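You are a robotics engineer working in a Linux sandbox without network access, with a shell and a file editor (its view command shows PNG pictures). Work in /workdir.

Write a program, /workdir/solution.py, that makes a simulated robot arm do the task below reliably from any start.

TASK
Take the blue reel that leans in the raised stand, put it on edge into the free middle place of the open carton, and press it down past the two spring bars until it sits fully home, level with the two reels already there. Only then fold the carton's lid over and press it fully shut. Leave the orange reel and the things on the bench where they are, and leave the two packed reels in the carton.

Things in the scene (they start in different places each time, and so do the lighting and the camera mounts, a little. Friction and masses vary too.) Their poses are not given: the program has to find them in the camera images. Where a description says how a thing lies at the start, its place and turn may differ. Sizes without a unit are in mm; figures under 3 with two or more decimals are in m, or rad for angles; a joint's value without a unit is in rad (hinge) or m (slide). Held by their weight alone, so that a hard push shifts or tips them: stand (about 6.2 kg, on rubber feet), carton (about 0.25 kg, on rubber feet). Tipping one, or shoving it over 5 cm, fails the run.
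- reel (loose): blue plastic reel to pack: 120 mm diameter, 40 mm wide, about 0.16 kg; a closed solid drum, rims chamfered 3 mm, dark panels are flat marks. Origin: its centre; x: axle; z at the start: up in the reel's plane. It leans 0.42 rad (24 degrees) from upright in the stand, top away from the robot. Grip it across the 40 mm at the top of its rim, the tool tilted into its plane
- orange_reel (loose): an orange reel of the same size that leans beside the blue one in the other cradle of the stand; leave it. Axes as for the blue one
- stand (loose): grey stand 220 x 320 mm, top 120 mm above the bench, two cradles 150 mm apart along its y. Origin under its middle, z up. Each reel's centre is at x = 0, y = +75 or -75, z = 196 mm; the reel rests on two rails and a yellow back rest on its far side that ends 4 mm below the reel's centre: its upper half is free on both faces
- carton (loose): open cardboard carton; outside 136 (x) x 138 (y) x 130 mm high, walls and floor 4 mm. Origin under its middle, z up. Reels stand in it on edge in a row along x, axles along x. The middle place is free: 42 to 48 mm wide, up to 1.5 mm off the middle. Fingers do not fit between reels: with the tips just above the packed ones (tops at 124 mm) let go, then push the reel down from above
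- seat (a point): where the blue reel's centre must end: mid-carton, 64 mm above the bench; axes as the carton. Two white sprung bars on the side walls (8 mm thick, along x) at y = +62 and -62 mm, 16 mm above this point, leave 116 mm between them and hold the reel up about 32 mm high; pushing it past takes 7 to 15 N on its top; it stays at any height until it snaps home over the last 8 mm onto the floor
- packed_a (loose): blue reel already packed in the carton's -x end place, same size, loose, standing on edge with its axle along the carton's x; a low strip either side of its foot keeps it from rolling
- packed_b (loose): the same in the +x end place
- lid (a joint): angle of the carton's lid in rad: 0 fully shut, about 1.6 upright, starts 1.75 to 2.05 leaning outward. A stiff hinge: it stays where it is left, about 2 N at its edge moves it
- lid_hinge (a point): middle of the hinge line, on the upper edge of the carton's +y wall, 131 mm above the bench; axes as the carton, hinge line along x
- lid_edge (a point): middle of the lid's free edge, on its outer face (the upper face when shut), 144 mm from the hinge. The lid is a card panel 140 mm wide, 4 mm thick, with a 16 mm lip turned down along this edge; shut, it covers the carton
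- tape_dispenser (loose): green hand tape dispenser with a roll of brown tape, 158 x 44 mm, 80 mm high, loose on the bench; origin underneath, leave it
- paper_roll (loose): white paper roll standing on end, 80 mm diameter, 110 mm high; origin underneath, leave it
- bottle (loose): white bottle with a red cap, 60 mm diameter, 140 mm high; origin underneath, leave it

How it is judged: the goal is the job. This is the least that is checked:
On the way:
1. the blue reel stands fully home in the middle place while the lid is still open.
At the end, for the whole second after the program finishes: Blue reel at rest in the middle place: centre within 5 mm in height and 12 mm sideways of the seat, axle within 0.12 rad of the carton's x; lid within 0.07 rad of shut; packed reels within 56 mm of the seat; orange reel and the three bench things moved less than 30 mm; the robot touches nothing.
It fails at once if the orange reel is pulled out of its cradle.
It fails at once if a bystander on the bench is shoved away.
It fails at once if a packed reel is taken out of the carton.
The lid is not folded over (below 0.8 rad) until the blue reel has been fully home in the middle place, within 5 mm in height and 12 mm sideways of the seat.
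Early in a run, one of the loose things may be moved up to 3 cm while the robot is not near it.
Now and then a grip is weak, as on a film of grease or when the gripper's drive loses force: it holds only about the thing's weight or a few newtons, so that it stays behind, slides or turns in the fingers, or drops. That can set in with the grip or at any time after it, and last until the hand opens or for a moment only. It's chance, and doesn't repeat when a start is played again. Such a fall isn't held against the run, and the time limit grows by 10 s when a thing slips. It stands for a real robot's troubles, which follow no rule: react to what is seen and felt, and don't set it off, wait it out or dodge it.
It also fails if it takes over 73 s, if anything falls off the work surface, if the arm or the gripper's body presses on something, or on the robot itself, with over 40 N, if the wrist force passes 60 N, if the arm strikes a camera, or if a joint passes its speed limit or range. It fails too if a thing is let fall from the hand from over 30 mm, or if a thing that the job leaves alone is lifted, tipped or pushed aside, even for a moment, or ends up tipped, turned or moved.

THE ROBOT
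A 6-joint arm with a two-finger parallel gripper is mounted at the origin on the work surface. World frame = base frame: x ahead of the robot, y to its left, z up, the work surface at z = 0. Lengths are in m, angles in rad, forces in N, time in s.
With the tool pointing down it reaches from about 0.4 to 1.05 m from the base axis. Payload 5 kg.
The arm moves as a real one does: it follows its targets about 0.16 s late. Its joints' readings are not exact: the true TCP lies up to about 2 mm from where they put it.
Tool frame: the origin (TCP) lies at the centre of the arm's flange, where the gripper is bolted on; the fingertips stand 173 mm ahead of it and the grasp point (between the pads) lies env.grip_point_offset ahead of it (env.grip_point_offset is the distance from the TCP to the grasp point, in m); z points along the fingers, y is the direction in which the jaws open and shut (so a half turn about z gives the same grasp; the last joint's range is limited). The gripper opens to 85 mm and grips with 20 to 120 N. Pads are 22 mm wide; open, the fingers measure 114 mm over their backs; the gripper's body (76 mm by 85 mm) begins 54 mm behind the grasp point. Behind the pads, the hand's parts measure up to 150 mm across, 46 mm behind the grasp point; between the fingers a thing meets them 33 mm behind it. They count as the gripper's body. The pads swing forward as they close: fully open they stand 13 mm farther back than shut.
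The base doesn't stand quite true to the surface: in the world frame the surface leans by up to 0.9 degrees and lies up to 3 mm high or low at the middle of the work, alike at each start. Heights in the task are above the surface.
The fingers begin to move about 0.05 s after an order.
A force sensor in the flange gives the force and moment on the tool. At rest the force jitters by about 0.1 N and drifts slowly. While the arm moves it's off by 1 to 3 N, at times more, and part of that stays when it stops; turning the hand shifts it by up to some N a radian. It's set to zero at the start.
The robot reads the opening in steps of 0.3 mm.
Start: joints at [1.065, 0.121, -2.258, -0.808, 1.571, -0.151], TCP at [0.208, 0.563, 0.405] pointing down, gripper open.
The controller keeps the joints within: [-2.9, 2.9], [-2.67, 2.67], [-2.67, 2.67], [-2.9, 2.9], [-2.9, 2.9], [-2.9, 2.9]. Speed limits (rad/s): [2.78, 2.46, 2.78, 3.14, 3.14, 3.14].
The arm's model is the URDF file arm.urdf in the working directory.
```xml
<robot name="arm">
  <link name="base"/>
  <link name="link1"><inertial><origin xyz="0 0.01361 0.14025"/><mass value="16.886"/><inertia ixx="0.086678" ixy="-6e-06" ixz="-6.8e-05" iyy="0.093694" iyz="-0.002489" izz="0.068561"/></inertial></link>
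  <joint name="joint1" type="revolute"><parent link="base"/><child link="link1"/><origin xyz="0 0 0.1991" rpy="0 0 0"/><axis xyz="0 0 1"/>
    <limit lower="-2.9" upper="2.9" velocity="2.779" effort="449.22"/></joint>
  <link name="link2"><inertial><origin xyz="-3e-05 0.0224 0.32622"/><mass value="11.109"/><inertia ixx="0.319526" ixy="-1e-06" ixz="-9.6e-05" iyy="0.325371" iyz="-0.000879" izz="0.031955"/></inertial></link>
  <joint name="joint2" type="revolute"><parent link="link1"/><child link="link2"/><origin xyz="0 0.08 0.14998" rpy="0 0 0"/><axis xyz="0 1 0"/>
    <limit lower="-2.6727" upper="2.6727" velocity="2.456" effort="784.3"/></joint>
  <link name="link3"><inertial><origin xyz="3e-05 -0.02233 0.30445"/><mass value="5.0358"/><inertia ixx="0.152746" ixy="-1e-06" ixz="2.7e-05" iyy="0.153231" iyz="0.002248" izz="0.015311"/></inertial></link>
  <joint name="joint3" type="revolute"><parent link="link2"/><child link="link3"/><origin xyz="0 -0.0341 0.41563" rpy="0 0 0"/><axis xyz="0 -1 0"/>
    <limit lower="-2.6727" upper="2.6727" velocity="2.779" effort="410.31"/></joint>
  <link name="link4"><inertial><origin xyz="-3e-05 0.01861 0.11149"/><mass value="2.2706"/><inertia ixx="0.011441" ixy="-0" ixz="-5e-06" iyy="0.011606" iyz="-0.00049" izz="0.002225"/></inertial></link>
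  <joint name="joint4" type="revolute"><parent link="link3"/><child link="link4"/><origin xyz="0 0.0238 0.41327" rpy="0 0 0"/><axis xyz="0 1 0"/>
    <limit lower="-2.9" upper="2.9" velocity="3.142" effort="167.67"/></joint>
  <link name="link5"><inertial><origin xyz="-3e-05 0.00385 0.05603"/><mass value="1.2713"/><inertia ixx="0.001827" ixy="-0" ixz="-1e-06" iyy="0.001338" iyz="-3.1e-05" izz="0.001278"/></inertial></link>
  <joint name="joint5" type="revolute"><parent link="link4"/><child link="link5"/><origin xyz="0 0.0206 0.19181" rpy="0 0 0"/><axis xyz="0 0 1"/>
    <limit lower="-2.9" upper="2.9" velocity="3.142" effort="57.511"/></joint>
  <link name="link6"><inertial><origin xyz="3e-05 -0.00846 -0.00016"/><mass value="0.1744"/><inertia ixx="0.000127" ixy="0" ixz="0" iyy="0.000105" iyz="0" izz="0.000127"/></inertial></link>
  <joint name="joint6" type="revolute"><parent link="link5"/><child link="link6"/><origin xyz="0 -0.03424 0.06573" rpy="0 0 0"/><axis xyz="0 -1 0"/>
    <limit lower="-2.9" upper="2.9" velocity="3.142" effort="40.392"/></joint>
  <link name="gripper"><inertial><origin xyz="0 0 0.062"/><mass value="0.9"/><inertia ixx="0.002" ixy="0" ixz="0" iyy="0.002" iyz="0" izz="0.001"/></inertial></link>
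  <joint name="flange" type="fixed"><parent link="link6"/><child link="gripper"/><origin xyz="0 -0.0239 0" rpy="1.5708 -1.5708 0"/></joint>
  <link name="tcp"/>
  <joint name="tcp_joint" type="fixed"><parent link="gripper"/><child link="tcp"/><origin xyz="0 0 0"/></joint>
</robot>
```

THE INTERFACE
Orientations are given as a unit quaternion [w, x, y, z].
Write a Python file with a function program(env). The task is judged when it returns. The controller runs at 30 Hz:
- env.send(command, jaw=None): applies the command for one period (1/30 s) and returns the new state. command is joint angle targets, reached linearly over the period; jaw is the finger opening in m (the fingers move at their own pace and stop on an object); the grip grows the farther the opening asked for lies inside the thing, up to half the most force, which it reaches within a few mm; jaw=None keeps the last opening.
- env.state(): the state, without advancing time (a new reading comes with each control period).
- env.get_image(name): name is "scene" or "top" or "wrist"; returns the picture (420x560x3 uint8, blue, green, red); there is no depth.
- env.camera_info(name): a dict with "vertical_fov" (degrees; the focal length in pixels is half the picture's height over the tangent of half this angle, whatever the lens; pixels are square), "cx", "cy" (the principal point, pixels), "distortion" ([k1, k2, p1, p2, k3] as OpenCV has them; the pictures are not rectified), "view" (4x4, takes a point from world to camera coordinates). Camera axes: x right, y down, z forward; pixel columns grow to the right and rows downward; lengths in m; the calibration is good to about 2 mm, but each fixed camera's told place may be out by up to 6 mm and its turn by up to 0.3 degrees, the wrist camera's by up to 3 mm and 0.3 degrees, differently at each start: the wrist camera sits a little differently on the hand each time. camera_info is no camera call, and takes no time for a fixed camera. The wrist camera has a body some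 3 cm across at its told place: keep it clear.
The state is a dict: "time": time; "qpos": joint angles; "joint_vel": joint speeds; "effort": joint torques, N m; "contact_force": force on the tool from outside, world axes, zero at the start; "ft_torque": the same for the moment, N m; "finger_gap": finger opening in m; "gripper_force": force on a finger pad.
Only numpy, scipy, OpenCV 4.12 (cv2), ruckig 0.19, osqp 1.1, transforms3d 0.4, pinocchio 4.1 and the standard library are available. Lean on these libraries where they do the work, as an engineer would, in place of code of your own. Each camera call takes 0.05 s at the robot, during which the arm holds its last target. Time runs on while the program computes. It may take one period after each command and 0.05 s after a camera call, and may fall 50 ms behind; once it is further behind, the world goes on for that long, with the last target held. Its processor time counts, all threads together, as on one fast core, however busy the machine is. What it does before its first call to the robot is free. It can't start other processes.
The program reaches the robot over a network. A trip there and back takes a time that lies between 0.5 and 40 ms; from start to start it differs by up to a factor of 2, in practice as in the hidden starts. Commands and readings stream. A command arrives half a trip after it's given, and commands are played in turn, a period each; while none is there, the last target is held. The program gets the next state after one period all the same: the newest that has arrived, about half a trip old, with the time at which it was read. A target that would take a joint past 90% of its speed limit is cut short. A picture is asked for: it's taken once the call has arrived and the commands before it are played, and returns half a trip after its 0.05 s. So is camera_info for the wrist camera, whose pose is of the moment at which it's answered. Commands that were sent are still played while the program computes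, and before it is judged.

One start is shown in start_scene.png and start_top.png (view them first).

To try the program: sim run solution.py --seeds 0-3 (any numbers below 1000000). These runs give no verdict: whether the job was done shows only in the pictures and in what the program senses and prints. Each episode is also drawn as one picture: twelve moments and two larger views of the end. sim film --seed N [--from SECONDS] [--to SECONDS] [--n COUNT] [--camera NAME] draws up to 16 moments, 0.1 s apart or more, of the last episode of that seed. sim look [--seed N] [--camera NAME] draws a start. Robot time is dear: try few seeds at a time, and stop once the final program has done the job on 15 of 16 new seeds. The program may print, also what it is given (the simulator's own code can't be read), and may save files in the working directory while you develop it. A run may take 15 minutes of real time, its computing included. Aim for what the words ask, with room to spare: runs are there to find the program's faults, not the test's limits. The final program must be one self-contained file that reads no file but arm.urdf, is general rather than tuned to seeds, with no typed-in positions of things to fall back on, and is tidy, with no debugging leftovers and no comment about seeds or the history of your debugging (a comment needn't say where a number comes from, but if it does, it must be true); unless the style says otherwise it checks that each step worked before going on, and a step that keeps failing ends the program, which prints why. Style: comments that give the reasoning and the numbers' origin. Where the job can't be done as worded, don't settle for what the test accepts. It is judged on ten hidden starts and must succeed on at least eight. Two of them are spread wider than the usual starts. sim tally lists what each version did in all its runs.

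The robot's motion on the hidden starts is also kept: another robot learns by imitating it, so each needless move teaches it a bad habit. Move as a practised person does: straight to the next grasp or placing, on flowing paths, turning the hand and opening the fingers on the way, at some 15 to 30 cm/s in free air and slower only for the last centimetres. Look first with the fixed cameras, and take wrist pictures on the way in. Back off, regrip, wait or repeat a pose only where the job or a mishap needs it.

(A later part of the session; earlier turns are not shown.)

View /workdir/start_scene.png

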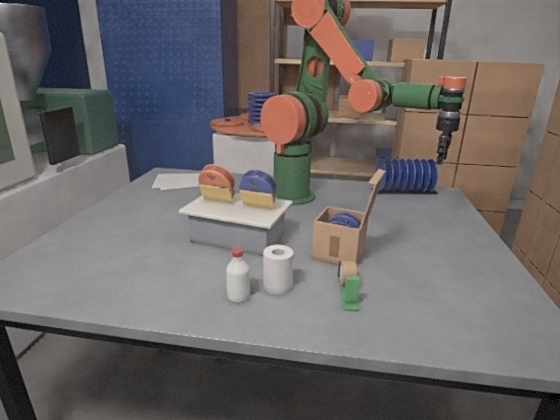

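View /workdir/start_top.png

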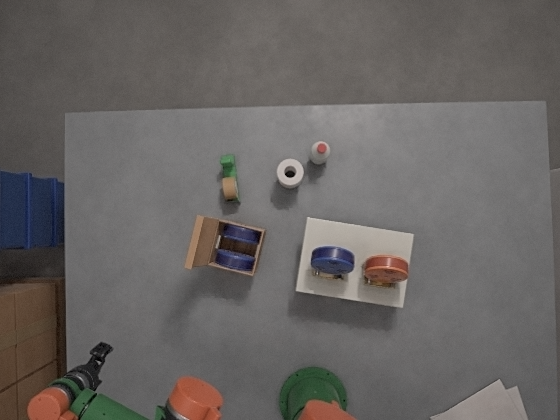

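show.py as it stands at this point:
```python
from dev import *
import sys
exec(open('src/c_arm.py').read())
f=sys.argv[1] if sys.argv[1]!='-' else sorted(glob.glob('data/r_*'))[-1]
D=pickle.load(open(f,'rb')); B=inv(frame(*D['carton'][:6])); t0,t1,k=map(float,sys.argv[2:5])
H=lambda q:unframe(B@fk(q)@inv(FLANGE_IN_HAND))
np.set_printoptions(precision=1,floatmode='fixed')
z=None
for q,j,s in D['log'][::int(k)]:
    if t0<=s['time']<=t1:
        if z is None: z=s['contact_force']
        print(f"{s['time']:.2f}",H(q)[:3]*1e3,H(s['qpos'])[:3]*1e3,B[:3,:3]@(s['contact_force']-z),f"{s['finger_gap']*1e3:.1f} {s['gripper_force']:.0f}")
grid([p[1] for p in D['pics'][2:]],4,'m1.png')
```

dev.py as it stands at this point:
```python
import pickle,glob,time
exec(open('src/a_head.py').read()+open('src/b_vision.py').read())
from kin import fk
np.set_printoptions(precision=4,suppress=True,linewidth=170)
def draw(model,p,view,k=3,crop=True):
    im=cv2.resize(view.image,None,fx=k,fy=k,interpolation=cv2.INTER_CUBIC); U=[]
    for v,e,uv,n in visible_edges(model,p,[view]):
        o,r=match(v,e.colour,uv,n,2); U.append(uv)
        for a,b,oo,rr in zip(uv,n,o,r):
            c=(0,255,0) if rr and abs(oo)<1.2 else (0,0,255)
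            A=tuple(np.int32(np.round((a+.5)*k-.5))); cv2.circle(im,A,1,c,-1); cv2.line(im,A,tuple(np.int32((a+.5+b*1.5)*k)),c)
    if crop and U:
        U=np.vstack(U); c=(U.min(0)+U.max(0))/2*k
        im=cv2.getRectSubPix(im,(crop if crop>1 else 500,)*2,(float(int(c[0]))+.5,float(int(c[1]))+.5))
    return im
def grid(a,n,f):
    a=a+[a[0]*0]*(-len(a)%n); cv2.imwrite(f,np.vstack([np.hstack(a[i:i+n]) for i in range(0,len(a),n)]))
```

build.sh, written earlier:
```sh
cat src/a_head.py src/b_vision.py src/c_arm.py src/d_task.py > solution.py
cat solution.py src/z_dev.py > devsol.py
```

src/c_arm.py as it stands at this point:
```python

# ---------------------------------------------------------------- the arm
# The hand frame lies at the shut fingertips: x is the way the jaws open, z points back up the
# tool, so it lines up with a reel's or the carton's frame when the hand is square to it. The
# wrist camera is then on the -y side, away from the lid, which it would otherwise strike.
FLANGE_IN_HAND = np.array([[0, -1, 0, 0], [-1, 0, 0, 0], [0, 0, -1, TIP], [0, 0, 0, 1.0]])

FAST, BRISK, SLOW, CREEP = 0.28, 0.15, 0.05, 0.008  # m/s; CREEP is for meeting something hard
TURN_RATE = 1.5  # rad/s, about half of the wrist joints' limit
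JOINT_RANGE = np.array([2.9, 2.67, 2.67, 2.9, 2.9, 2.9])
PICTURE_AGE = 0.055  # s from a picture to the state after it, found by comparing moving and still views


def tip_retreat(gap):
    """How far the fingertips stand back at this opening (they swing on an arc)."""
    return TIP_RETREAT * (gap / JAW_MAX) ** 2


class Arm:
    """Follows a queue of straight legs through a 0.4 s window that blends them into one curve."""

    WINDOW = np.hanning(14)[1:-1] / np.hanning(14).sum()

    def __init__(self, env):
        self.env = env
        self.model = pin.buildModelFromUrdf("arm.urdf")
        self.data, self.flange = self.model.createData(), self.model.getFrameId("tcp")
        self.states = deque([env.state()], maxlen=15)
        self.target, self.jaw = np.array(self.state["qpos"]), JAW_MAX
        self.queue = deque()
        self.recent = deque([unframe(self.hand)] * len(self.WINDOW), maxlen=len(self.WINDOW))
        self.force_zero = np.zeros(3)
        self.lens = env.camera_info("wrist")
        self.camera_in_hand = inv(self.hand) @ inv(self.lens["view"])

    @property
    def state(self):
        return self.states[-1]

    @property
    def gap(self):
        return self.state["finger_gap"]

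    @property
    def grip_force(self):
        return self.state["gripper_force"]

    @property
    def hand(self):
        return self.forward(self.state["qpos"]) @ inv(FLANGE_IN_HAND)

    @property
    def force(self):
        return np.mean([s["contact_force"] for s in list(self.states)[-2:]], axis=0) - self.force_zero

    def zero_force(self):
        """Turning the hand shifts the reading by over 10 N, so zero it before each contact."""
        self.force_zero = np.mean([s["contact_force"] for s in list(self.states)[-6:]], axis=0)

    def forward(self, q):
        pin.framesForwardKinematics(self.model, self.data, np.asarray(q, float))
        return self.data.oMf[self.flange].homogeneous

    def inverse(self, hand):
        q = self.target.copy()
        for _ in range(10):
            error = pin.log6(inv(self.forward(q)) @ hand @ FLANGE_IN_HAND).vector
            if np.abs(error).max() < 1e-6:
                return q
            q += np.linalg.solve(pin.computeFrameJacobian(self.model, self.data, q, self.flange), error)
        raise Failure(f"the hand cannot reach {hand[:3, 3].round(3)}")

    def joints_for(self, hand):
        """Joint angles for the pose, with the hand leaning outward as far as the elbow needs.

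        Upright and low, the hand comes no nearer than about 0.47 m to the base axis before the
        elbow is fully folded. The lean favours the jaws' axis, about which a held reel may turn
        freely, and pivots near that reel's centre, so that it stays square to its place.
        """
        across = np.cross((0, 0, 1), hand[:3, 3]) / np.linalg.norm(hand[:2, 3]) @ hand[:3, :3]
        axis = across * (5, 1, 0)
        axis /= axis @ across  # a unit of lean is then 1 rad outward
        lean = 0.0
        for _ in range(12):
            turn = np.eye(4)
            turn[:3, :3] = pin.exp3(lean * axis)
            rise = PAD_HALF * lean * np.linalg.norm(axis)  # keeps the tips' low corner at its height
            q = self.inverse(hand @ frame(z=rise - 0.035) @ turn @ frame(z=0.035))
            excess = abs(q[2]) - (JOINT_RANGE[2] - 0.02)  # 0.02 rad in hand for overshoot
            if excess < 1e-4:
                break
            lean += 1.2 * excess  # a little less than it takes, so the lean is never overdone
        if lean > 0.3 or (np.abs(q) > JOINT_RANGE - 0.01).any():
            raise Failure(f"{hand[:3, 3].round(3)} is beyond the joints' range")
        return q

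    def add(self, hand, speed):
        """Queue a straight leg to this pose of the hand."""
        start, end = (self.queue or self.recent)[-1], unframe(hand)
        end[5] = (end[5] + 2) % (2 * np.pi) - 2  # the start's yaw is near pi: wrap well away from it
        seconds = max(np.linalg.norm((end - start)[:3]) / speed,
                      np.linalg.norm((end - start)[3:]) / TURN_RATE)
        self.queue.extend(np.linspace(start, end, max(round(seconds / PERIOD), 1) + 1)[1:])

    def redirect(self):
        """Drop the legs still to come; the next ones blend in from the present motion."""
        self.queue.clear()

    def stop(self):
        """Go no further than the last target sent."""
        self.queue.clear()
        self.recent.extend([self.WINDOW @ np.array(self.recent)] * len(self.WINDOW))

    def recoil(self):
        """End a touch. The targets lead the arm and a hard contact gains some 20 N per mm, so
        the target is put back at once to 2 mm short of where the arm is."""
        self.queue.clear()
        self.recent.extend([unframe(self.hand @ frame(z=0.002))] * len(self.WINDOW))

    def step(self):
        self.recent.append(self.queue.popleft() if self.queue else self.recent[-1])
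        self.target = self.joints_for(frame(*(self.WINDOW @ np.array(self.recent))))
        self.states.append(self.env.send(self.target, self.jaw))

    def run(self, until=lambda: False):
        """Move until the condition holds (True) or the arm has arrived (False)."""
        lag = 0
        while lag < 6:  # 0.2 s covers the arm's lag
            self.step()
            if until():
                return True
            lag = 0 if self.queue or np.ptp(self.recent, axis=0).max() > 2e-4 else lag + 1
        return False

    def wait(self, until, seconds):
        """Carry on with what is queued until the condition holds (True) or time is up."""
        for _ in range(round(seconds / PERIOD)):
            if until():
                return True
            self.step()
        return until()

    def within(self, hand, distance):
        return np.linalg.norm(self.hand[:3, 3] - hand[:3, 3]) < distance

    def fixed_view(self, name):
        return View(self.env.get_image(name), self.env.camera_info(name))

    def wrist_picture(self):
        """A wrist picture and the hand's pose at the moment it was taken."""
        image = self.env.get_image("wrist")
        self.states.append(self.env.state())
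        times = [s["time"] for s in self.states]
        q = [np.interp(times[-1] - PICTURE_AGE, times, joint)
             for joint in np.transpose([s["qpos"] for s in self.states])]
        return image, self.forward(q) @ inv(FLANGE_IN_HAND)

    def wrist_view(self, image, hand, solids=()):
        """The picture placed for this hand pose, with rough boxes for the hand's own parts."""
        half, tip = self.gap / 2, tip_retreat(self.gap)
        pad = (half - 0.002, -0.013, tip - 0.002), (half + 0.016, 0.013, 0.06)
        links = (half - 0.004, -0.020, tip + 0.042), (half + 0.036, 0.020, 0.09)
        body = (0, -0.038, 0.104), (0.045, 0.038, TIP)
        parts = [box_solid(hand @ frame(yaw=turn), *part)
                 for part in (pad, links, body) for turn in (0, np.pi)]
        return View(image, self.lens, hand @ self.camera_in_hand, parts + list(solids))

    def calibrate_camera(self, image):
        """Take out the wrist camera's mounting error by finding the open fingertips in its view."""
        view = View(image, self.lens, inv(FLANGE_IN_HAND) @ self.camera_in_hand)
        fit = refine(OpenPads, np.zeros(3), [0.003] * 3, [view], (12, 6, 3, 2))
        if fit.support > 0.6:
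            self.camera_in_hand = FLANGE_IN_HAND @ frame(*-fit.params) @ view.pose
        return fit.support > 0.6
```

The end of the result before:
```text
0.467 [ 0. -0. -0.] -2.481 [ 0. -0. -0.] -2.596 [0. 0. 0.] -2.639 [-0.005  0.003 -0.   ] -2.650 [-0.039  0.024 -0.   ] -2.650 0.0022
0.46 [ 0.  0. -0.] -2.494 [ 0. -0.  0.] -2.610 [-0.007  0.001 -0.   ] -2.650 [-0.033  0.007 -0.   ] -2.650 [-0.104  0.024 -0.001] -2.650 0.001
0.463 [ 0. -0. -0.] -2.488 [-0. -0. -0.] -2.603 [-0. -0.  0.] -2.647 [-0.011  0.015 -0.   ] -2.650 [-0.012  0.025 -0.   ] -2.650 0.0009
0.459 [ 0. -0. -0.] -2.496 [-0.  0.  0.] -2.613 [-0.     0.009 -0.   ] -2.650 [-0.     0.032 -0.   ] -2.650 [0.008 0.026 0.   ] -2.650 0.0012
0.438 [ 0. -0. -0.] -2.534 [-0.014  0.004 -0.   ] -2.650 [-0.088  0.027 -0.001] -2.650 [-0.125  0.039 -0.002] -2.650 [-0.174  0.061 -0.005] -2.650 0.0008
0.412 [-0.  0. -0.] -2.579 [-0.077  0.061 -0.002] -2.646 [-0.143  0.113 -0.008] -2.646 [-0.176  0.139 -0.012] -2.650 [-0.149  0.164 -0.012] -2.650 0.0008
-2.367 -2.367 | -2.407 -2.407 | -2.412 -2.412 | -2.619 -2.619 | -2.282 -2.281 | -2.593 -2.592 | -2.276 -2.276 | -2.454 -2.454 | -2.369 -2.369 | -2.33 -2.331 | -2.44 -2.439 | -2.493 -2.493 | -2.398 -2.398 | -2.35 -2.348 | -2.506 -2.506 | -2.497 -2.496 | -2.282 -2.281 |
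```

```bash
cd /workdir; sed -i 's/(JOINT_RANGE\[2\] - 0.02)  # 0.02 rad in hand for overshoot/(JOINT_RANGE[2] - 0.015)  # room for the elbow to overshoot/; s/no nearer than about 0.47 m/no nearer than about 0.465 m/' src/c_arm.py; sh build.sh; for s in 107 305; do sim run devsol.py --seeds $s | grep -v '^      '; done; python - <<'E'
import pickle,glob
for f in sorted(glob.glob('data/r_*'))[-2:]:
    D=pickle.load(open(f,'rb')); print(D['carton'][[0,1,5]],round(min(l[0][2] for l in D['log']),4),round(min(l[2]['qpos'][2] for l in D['log']),4))
E
python show.py - 9 14 3
```

```text
seed 107: ran (20.89 s, 0.12 s of it while the program computed)
  peaks (forces smoothed over 0.04 s; joint_speed as a share of its limit): {'wrist_N': 26.56, 'joint_speed': 0.35}
  printed:
    Reel home: its top felt -0.2 mm from the packed reels' level.
    Lid shut: its top felt -0.9 mm from its shut level.
    end carton shift [ 0.0001 -0.0019 -0.005   0.0045] 0.69 max|q6| 2.0677230946155656
    data/r_1799219196.231.pkl
seed 107 drawn, picture: /workdir/pics/film_37_107.png
1 run
seed 305: ran (19.92 s, 0.23 s of it while the program computed)
  peaks (forces smoothed over 0.04 s; joint_speed as a share of its limit): {'wrist_N': 24.18, 'joint_speed': 0.34}
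  printed:
    Reel home: its top felt +0.1 mm from the packed reels' level.
    Lid shut: its top felt -1.0 mm from its shut level.
    end carton shift [-0.0018 -0.0061 -0.0012 -0.0005] 0.59 max|q6| 2.354301884702051
    data/r_1799219266.321.pkl
seed 305 drawn, picture: /workdir/pics/film_38_305.png
1 run
[0.41015016 0.22029278 0.13348518] -2.6551 -2.6559
[ 0.40103372  0.2326924  -0.2147669 ] -2.6551 -2.6565
9.04 [ -1.5   0.4 226.0] [ -0.7  -0.8 233.8] [0.0 0.0 0.0] 38.7 61
9.14 [ -1.5   0.6 221.2] [ -1.3  -0.1 228.3] [ 0.2  0.7 -0.7] 38.7 61
9.24 [ -1.5   0.6 216.2] [ -1.4   0.4 223.4] [ 0.0  1.0 -0.3] 38.7 61
9.34 [ -1.5   0.6 210.2] [ -1.4   0.6 218.7] [ 0.5  0.4 -0.2] 38.7 61
9.44 [ -1.5   0.6 202.0] [ -1.2   0.8 213.8] [0.9 0.7 0.3] 38.7 61
9.54 [ -1.5   0.6 192.4] [ -0.9   1.0 207.5] [0.8 0.8 0.5] 38.7 61
9.64 [ -1.5   0.6 182.5] [ -0.8   1.1 199.0] [0.6 0.5 0.6] 38.7 61
9.74 [ -1.5   0.6 172.6] [ -1.1   1.0 188.8] [0.8 0.3 0.1] 38.7 61
9.84 [ -1.5   0.6 162.7] [ -1.4   0.8 178.3] [ 0.5  0.6 -0.4] 38.7 61
9.94 [ -1.5   0.6 153.4] [ -1.5   0.8 168.2] [ 0.2  0.7 -1.3] 38.7 61
10.04 [ -1.5   0.6 146.0] [ -1.7   0.7 158.4] [-0.1 -0.5 -0.2] 38.7 61
10.14 [ -1.5   0.7 140.4] [ -2.2   0.4 149.2] [ 0.3 -0.1 -1.1] 38.7 61
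10.24 [ -1.5   0.8 135.4] [ -2.4   0.0 141.8] [-0.1  0.2 -0.1] 38.7 61
10.34 [ -1.4   0.8 131.0] [ -1.9   0.3 137.2] [0.0 0.9 0.1] 38.7 61
10.44 [ -1.4   0.8 128.6] [ -1.4   0.8 133.7] [0.5 1.3 0.1] 38.7 61
10.54 [ -1.4   0.8 127.9] [ -1.5   0.8 130.3] [ 0.6  1.1 -0.3] 38.7 61
10.64 [ -1.4   0.8 127.9] [ -1.7   0.7 128.2] [0.4 1.2 0.9] 43.7 0
10.74 [ -1.4   0.8 128.5] [ -1.5   0.8 128.1] [0.4 0.6 1.1] 55.6 0
10.84 [ -1.4   0.7 131.9] [ -1.2   0.9 128.7] [0.7 0.7 1.1] 55.9 0
10.94 [ -1.3   0.5 139.5] [ -1.8   0.6 129.7] [0.0 0.8 0.2] 55.9 0
11.04 [ -1.2   0.2 149.1] [ -2.5   0.0 133.9] [0.4 0.9 1.1] 55.9 0
11.14 [ -1.1   0.1 157.7] [ -2.3   0.0 142.8] [1.5 0.5 0.3] 55.9 0
11.24 [ -1.1   0.0 162.6] [ -2.2  -0.2 153.0] [1.2 0.5 1.0] 55.9 0
11.34 [ -1.1   0.0 163.8] [ -1.1   0.3 162.2] [0.4 0.4 0.8] 55.6 0
11.44 [ -1.1   0.0 163.9] [ -0.1   0.9 166.5] [-0.1  0.9  1.0] 41.4 0
11.54 [ -1.1   0.0 163.8] [ -0.7   0.4 165.0] [0.5 0.8 0.9] 26.5 0
11.64 [ -1.1   0.0 163.2] [ -1.7  -0.4 162.3] [ 0.9 -0.0  0.9] 11.6 0
11.74 [ -1.1   0.0 160.7] [ -2.1  -0.6 161.2] [0.4 0.4 0.8] 0.0 0
11.84 [ -1.1   0.0 156.3] [ -0.9   0.1 161.6] [0.4 0.7 1.2] 0.0 0
11.94 [ -1.1   0.0 151.4] [  0.5   0.9 160.3] [0.8 0.6 1.6] 0.0 0
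12.04 [ -1.1   0.0 146.4] [  0.2   0.8 155.2] [0.7 0.9 1.7] 0.0 0
12.14 [ -1.0   0.1 141.4] [ -0.7   0.3 148.7] [ 0.4  1.4 14.5] -0.0 6
12.24 [ -1.0   0.2 136.4] [ -0.6   0.3 143.4] [ 0.4  1.2 17.5] -0.0 8
12.34 [ -1.0   0.2 131.9] [ -0.6   0.2 138.3] [-0.1  3.0 15.4] -0.0 8
12.44 [ -1.0   0.3 129.1] [ -0.7   0.4 133.7] [0.6 4.7 7.7] -0.0 3
12.54 [ -1.0   0.3 127.8] [ -1.1  -0.1 129.0] [ 0.3 -0.4  2.1] -0.0 1
12.64 [ -1.0   0.3 127.0] [ -1.8  -0.6 126.1] [-0.0  0.9  0.7] 0.0 0
12.74 [ -1.0   0.3 126.2] [ -1.5  -0.3 126.2] [0.4 0.7 0.9] 0.0 0
12.84 [ -1.0   0.3 125.4] [ -0.8   0.3 127.1] [-0.2  0.6  1.1] 0.0 0
12.94 [ -1.0   0.3 124.6] [ -0.6   0.5 126.9] [-0.6  1.1  1.2] 0.0 0
13.04 [ -1.0   0.3 123.8] [ -0.8   0.4 125.7] [0.0 0.7 1.3] 0.0 0
13.14 [ -1.0   0.3 123.0] [ -1.0   0.3 124.3] [-0.0  1.3  6.2] 0.0 3
13.24 [ -0.9   0.4 126.3] [ -0.7   0.5 123.9] [-0.3  1.0 21.1] -0.0 10
13.34 [ -0.9   0.3 129.7] [ -1.2   0.2 124.0] [ 0.1  1.4 13.5] -0.0 6
13.44 [ -1.0   0.4 139.5] [ -2.1  -0.4 125.5] [0.7 0.7 0.1] 0.0 0
13.54 [ -1.0   3.1 155.9] [ -3.3  -1.1 130.4] [0.7 1.3 1.0] 0.0 0
13.64 [ -0.9  11.0 177.5] [ -4.7  -0.8 141.0] [0.5 0.4 0.2] 0.0 0
13.74 [ -0.7  22.7 202.2] [ -4.3   4.3 159.7] [ 0.1  0.1 -0.5] 0.0 0
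13.84 [ -0.5  35.0 227.5] [ -2.3  14.6 185.1] [ 1.1  0.3 -0.5] 0.0 0
13.94 [ -0.3  47.4 252.8] [ -0.5  27.4 212.8] [0.8 0.3 0.1] 0.0 0
```

```bash
cd /workdir; sim run solution.py --seeds 1000-1015 | tee final.txt | grep -v 'printed:\|drawn' | sed "s/  peaks.*: {/    {/"; grep drawn final.txt | head -2
```

```text
seed 1000: ran (18.45 s, 0.23 s of it while the program computed)
    {'wrist_N': 25.05, 'joint_speed': 0.31}
    Reel home: its top felt +0.0 mm from the packed reels' level.
    Lid shut: its top felt -0.3 mm from its shut level.
seed 1001: ran (20.84 s, 0.12 s of it while the program computed)
    {'wrist_N': 22.69, 'joint_speed': 0.22}
    Reel home: its top felt +0.3 mm from the packed reels' level.
    Lid shut: its top felt -0.4 mm from its shut level.
seed 1002: ran (18.6 s, 0.19 s of it while the program computed)
    {'wrist_N': 26.47, 'joint_speed': 0.28}
    Reel home: its top felt +0.6 mm from the packed reels' level.
    Lid shut: its top felt -0.2 mm from its shut level.
seed 1003: ran (19.62 s, 0.19 s of it while the program computed)
    {'wrist_N': 25.63, 'joint_speed': 0.26}
    Reel home: its top felt -1.1 mm from the packed reels' level.
    Lid shut: its top felt -0.5 mm from its shut level.
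seed 1004: ran (19.35 s, 0.42 s of it while the program computed)
    {'wrist_N': 23.27, 'joint_speed': 0.28}
    Reel home: its top felt -0.1 mm from the packed reels' level.
    Lid shut: its top felt -0.3 mm from its shut level.
seed 1005: ran (19.51 s, 0.41 s of it while the program computed)
    {'wrist_N': 23.6, 'joint_speed': 0.34}
    Reel home: its top felt +0.6 mm from the packed reels' level.
    Lid shut: its top felt -0.3 mm from its shut level.
seed 1006: ran (19.54 s, 0.44 s of it while the program computed)
    {'wrist_N': 26.64, 'joint_speed': 0.35}
    Reel home: its top felt -0.2 mm from the packed reels' level.
    Lid shut: its top felt -0.4 mm from its shut level.
seed 1007: ran (18.02 s, 0.19 s of it while the program computed)
    {'wrist_N': 21.29, 'joint_speed': 0.33}
    Reel home: its top felt -0.3 mm from the packed reels' level.
    Lid shut: its top felt -0.3 mm from its shut level.
seed 1008: ran (21.59 s, 0.23 s of it while the program computed)
    {'wrist_N': 25.55, 'joint_speed': 0.31}
    Reel home: its top felt -0.6 mm from the packed reels' level.
    Lid shut: its top felt -0.7 mm from its shut level.
seed 1009: ran (18.97 s, 0.37 s of it while the program computed)
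    {'wrist_N': 26.46, 'joint_speed': 0.29}
    Reel home: its top felt +0.5 mm from the packed reels' level.
    Lid shut: its top felt -0.4 mm from its shut level.
seed 1010: ran (20.82 s, 0.21 s of it while the program computed)
    {'wrist_N': 22.1, 'joint_speed': 0.24}
    Reel home: its top felt +0.5 mm from the packed reels' level.
    Lid shut: its top felt -0.5 mm from its shut level.
seed 1011: ran (18.96 s, 0.14 s of it while the program computed)
    {'wrist_N': 25.73, 'joint_speed': 0.3}
    Reel home: its top felt -0.7 mm from the packed reels' level.
    Lid shut: its top felt -0.6 mm from its shut level.
seed 1012: ran (19.34 s, 0.07 s of it while the program computed)
    {'wrist_N': 20.41, 'joint_speed': 0.24}
    Reel home: its top felt +0.2 mm from the packed reels' level.
    Lid shut: its top felt -0.5 mm from its shut level.
seed 1013: ran (23.52 s, 0.23 s of it while the program computed)
    {'wrist_N': 21.55, 'joint_speed': 0.25}
    Attempt 1: the reel slipped out of the fingers.
    Reel home: its top felt -0.4 mm from the packed reels' level.
    Lid shut: its top felt -0.5 mm from its shut level.
seed 1014: ran (18.18 s, 0.23 s of it while the program computed)
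    {'wrist_N': 23.84, 'joint_speed': 0.32}
    Reel home: its top felt +0.9 mm from the packed reels' level.
    Lid shut: its top felt -0.6 mm from its shut level.
seed 1015: ran (19.07 s, 0.24 s of it while the program computed)
    {'wrist_N': 23.59, 'joint_speed': 0.36}
    Reel home: its top felt -0.8 mm from the packed reels' level.
    Lid shut: its top felt -0.7 mm from its shut level.
16 run
seed 1000 drawn, picture: /workdir/pics/film_54_1000.png
seed 1001 drawn, picture: /workdir/pics/film_54_1001.png
```

```bash
cd /workdir; python - <<'E'
import cv2,numpy as np
t=[]
for s in range(1000,1016):
    im=cv2.imread(f'pics/film_54_{s}.png'); a=im[40:190,40:260]; b=im[490:640,940:1160]
    x=cv2.resize(np.hstack([a,b]),None,fx=1.2,fy=1.2,interpolation=cv2.INTER_CUBIC); w=cv2.resize(im[675:,:600],(240,180)); x=np.hstack([x,w]); cv2.putText(x,str(s),(5,15),0,.5,(0,255,255)); t.append(x)
cv2.imwrite('m1.png',np.vstack([np.hstack(t[i:i+2]) for i in range(0,16,2)]))
E
sim film --seed 1013 --from 5 --to 11 --n 16; sim tally | tail -25; grep -n -i "seed\|debug" solution.py; wc -l solution.py
```

View /workdir/m1.png

View /workdir/pics/film_54_1013.png

```text
picture: /workdir/pics/part_2_1013.png
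versions 1-2: 6 runs
version 3, devsol.py: 1 runs, on seeds 0; peak wrist force 35 N, highest fall 1 mm, largest shift of a thing to be left alone 7 mm
version 4, devsol.py: 8 runs, on seeds 1-8; peak wrist force 26 N, highest fall 6 mm, largest shift of a thing to be left alone 19 mm
version 5, devsol.py: 6 runs, on seeds 4,9-13; peak wrist force 28 N, highest fall 4 mm, largest shift of a thing to be left alone 8 mm
version 6, inj_14.py: 1 runs, on seeds 14; peak wrist force 23 N, highest fall 5 mm, largest shift of a thing to be left alone 4 mm
version 7, inj_15.py: 1 runs, on seeds 15; peak wrist force 22 N, highest fall 79 mm, largest shift of a thing to be left alone 10 mm
version 8, inj_16.py: 1 runs, on seeds 16; peak wrist force 21 N, highest fall 84 mm, largest shift of a thing to be left alone 3 mm
version 9, inj_17.py: 1 runs, on seeds 17; peak wrist force 10 N, highest fall 67 mm, largest shift of a thing to be left alone 0 mm
version 10, tip.py: 1 runs, on seeds 3; peak wrist force 24 N, highest fall 1 mm, largest shift of a thing to be left alone 3 mm
version 11, tip.py: 2 runs, on seeds 3-4; peak wrist force 22 N, highest fall 1 mm, largest shift of a thing to be left alone 6 mm
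version 12, solution.py: 8 runs, on seeds 100-107; peak wrist force 27 N, highest fall 1 mm, largest shift of a thing to be left alone 8 mm
version 13, devsol.py: 2 runs, on seeds 107,305; peak wrist force 27 N, highest fall 1 mm, largest shift of a thing to be left alone 7 mm
version 14, solution.py as it stands: 16 runs, on seeds 1000-1015; peak wrist force 27 N, highest fall 1 mm, largest shift of a thing to be left alone 7 mm
1052 solution.py
```

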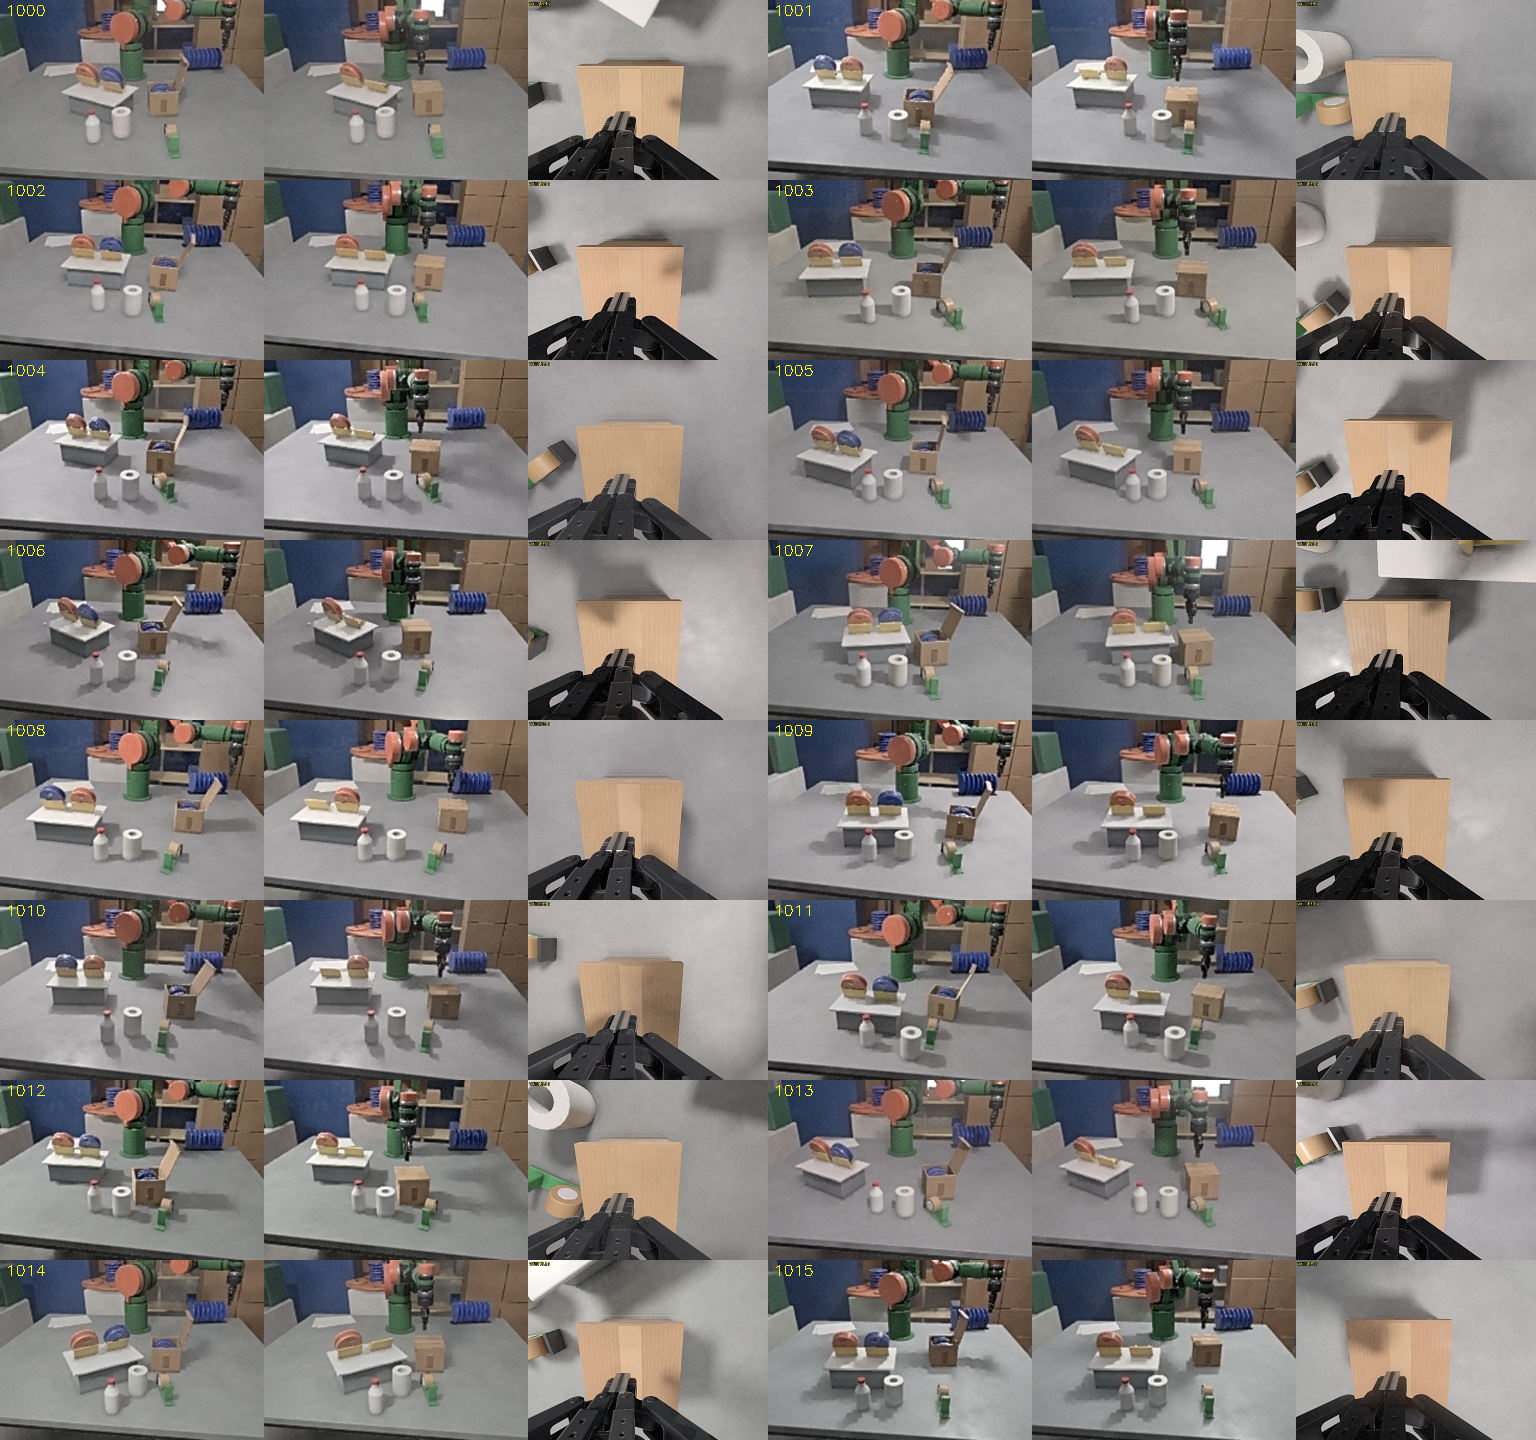

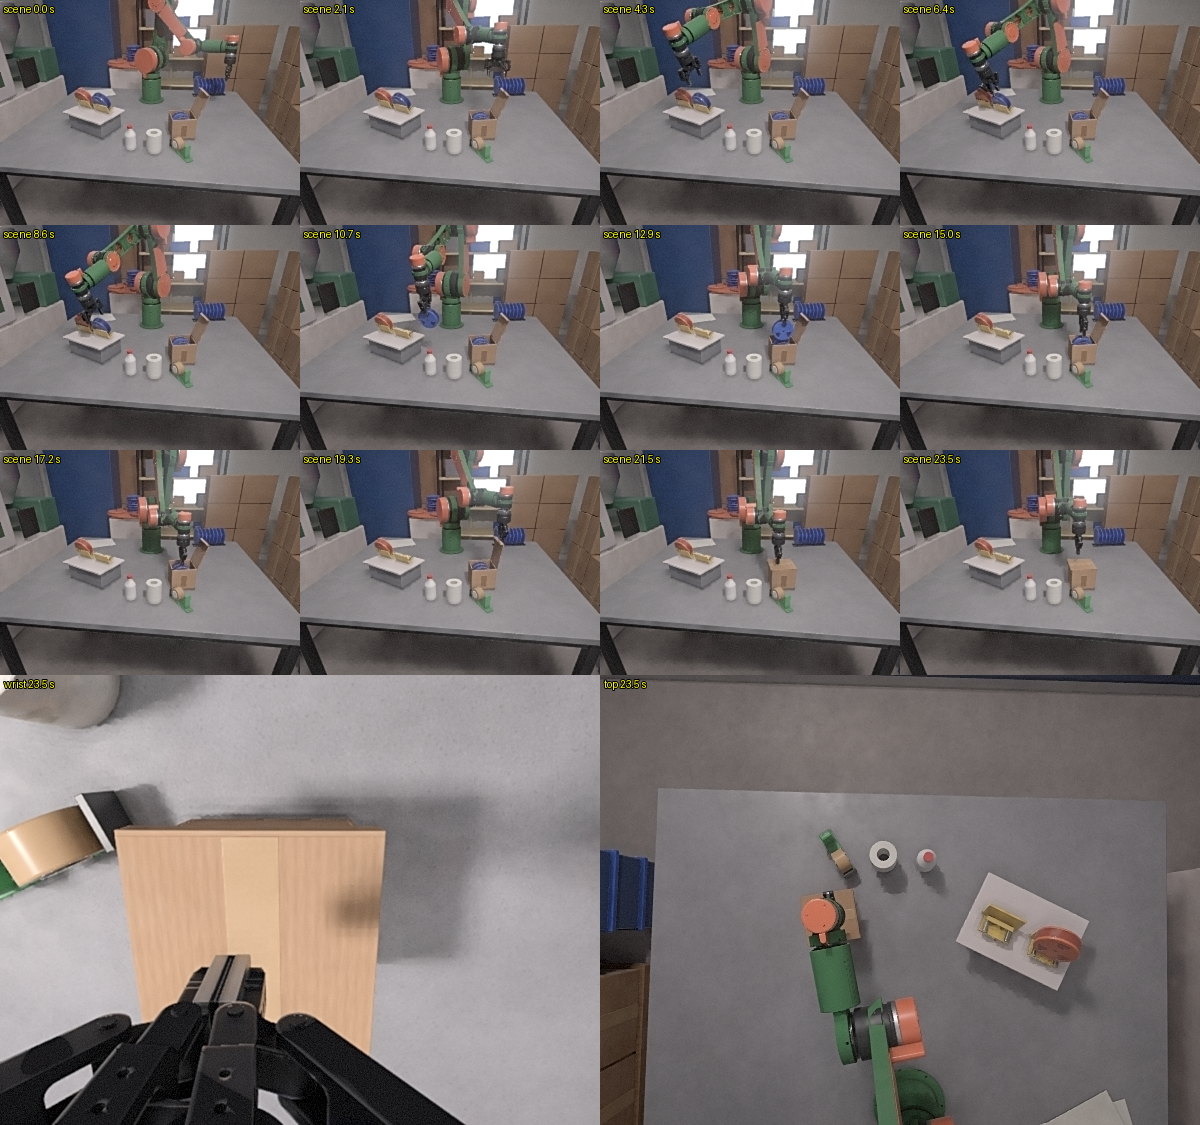

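```bash
cd /workdir; python - <<'E'
from dev import *
exec(open('src/c_arm.py').read())
print(' '*12,np.arange(152,126,-2))
for f in sorted(glob.glob('data/r_*')):
    D=pickle.load(open(f,'rb')); B=inv(frame(*D['carton'][:6])); Z=[];F=[]
    for q,j,s in D['log']:
        if j==0.0:
            z=(B@fk(s['qpos'])@inv(FLANGE_IN_HAND))[2,3]; Z.append(z); F.append(B[:3,:3]@s['contact_force'])
            if z<.127: break
    if not Z: continue
    F=np.array(F)-np.mean(F[:10],0); k=np.argmax(Z); Z=np.array(Z)
    g=lambda c:np.interp(-np.arange(152,126,-2)/1e3,-np.minimum.accumulate(Z[k:]),F[k:,c]).round().astype(int)
    print(f[-12:],g(1),g(2))
E
```

```text
             [152 150 148 146 144 142 140 138 136 134 132 130 128]
6624.077.pkl [ 1  1  0  1  2  8  8  6 -1 -2 -2 -1  1] [14 15 16 17 16 10 11  8  4  2  2  1  0]
6774.868.pkl [ 0  0  0 -1  0  0  0  5  9  8  2 -3 -2] [ 0  7 14 16 17 18  7  8 11 10  5  2  1]
6779.036.pkl [ 0  0  0 -1 -1 -2 -3 -9 -7 -7 -5 -2  0] [11 15 17 18 19 17  7 12 10  9  7  1  0]
6781.734.pkl [ 0  1  1  1  1 -4  5  0  2  3  5  0 -2] [ 2 15 16 17 19  7 20 16  6  6  7  3  1]
6782.347.pkl [-5 -1 -4 -3 -2 -2 -2 -2 -2 -2 -2 -3 -1] [ 8 15 12  9  9  9 10 10  9  9  8  8  3]
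6832.875.pkl [-1  0  1  1  0 -1  3  1  0 -1  0 -1  0] [ 3 14 14 16 17 14  8  3  2  0  0  0  0]
6834.353.pkl [ 0  0  1  0  1 -1 -5 -1 -4 -4  0  0  1] [10 15 17 18 20 11 15  3  8  7  4  3  1]
6842.682.pkl [ 0  0 -1 -1  0  0  3  0  0 -1 -1  0  0] [ 3 10 12 13 14 15 10  2  1  1  0  0 -1]
6845.037.pkl [0 1 1 0 1 1 7 6 6 5 3 0 0] [ 0 12 12 13 14 14 10  8  8  8  5  0 -1]
7239.736.pkl [ 0  0  0 -1 -1 -1 -5 -1  9  5  6  2 -1] [ 0  7 14 15 17 18 10 15  8  7  8  4  2]
7305.778.pkl [0 0 0 0 0 1 3 6 6 5 4 1 0] [ 6 12 13 15 16 16 11  9  7  6  6  3  0]
7310.429.pkl [ 0  0 -1  0 -1  0 -3 -5 -7 -7 -3  1  1] [ 7 14 15 17 18 11  7 10 10  9  4  2  0]
7311.833.pkl [ 0  0  1  0  0 -3  0  8  8  7  6  1 -2] [ 7 14 16 17 19 12 12 12 10  9  7  3  1]
7314.295.pkl [ 0 -1 -1  0 -1  1 10  9  8  6  1  0 -1] [ 7 14 15 16 18 10 13 12 11  9  2 -1 -1]
7362.583.pkl [ 0  0  0  0  0  2  1 -9  0 -1 -6 -2  0] [ 7 13 15 16 18 10 15  8  0  1  7  3  0]
7466.584.pkl [ 0  0  0  0  0  3 -5  3  1  0  0  0  0] [ 6 12 15 17 18 12 17 17  4  2  2  2  1]
7517.138.pkl [ 0  0  0 -1 -1  0  5  5  5  4  4  0  0] [ 0  0  1  1 10 13  7  6  7  7  7  1  0]
7602.289.pkl [ 3  6  4 11  9 12  3 -1  0  0 -2 -2 -1] [11 15 14 14 15 18  5  0  0  0  2  1  1]
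7843.675.pkl [ 0  1  0  1  0  3 -6  2  1  0  0  1  0] [ 9 15 16 17 18  9 10 21  3  0  1  3  2]
7941.972.pkl [ 0  0  0  0  0  5 -7 -8 -7 -6 -5  0  0] [11 15 15 17 19  9  9 13 11  9  5  0  0]
7945.735.pkl [ 0  0 -1 -1 -1 -1  6  7  6  7  1  0  0] [ 0 10 13 14 15 16  7 10  9  9  2  1  0]
9196.231.pkl [0 1 1 1 1 2 2 2 3 6 4 1 0] [ 7 12 13 15 15 15 15 11  4  8  6  4  1]
9266.321.pkl [1 1 1 0 0 0 0 3 6 5 4 0 0] [ 6 13 14 14 16 16  5 13  8  7  6  2  1]
```

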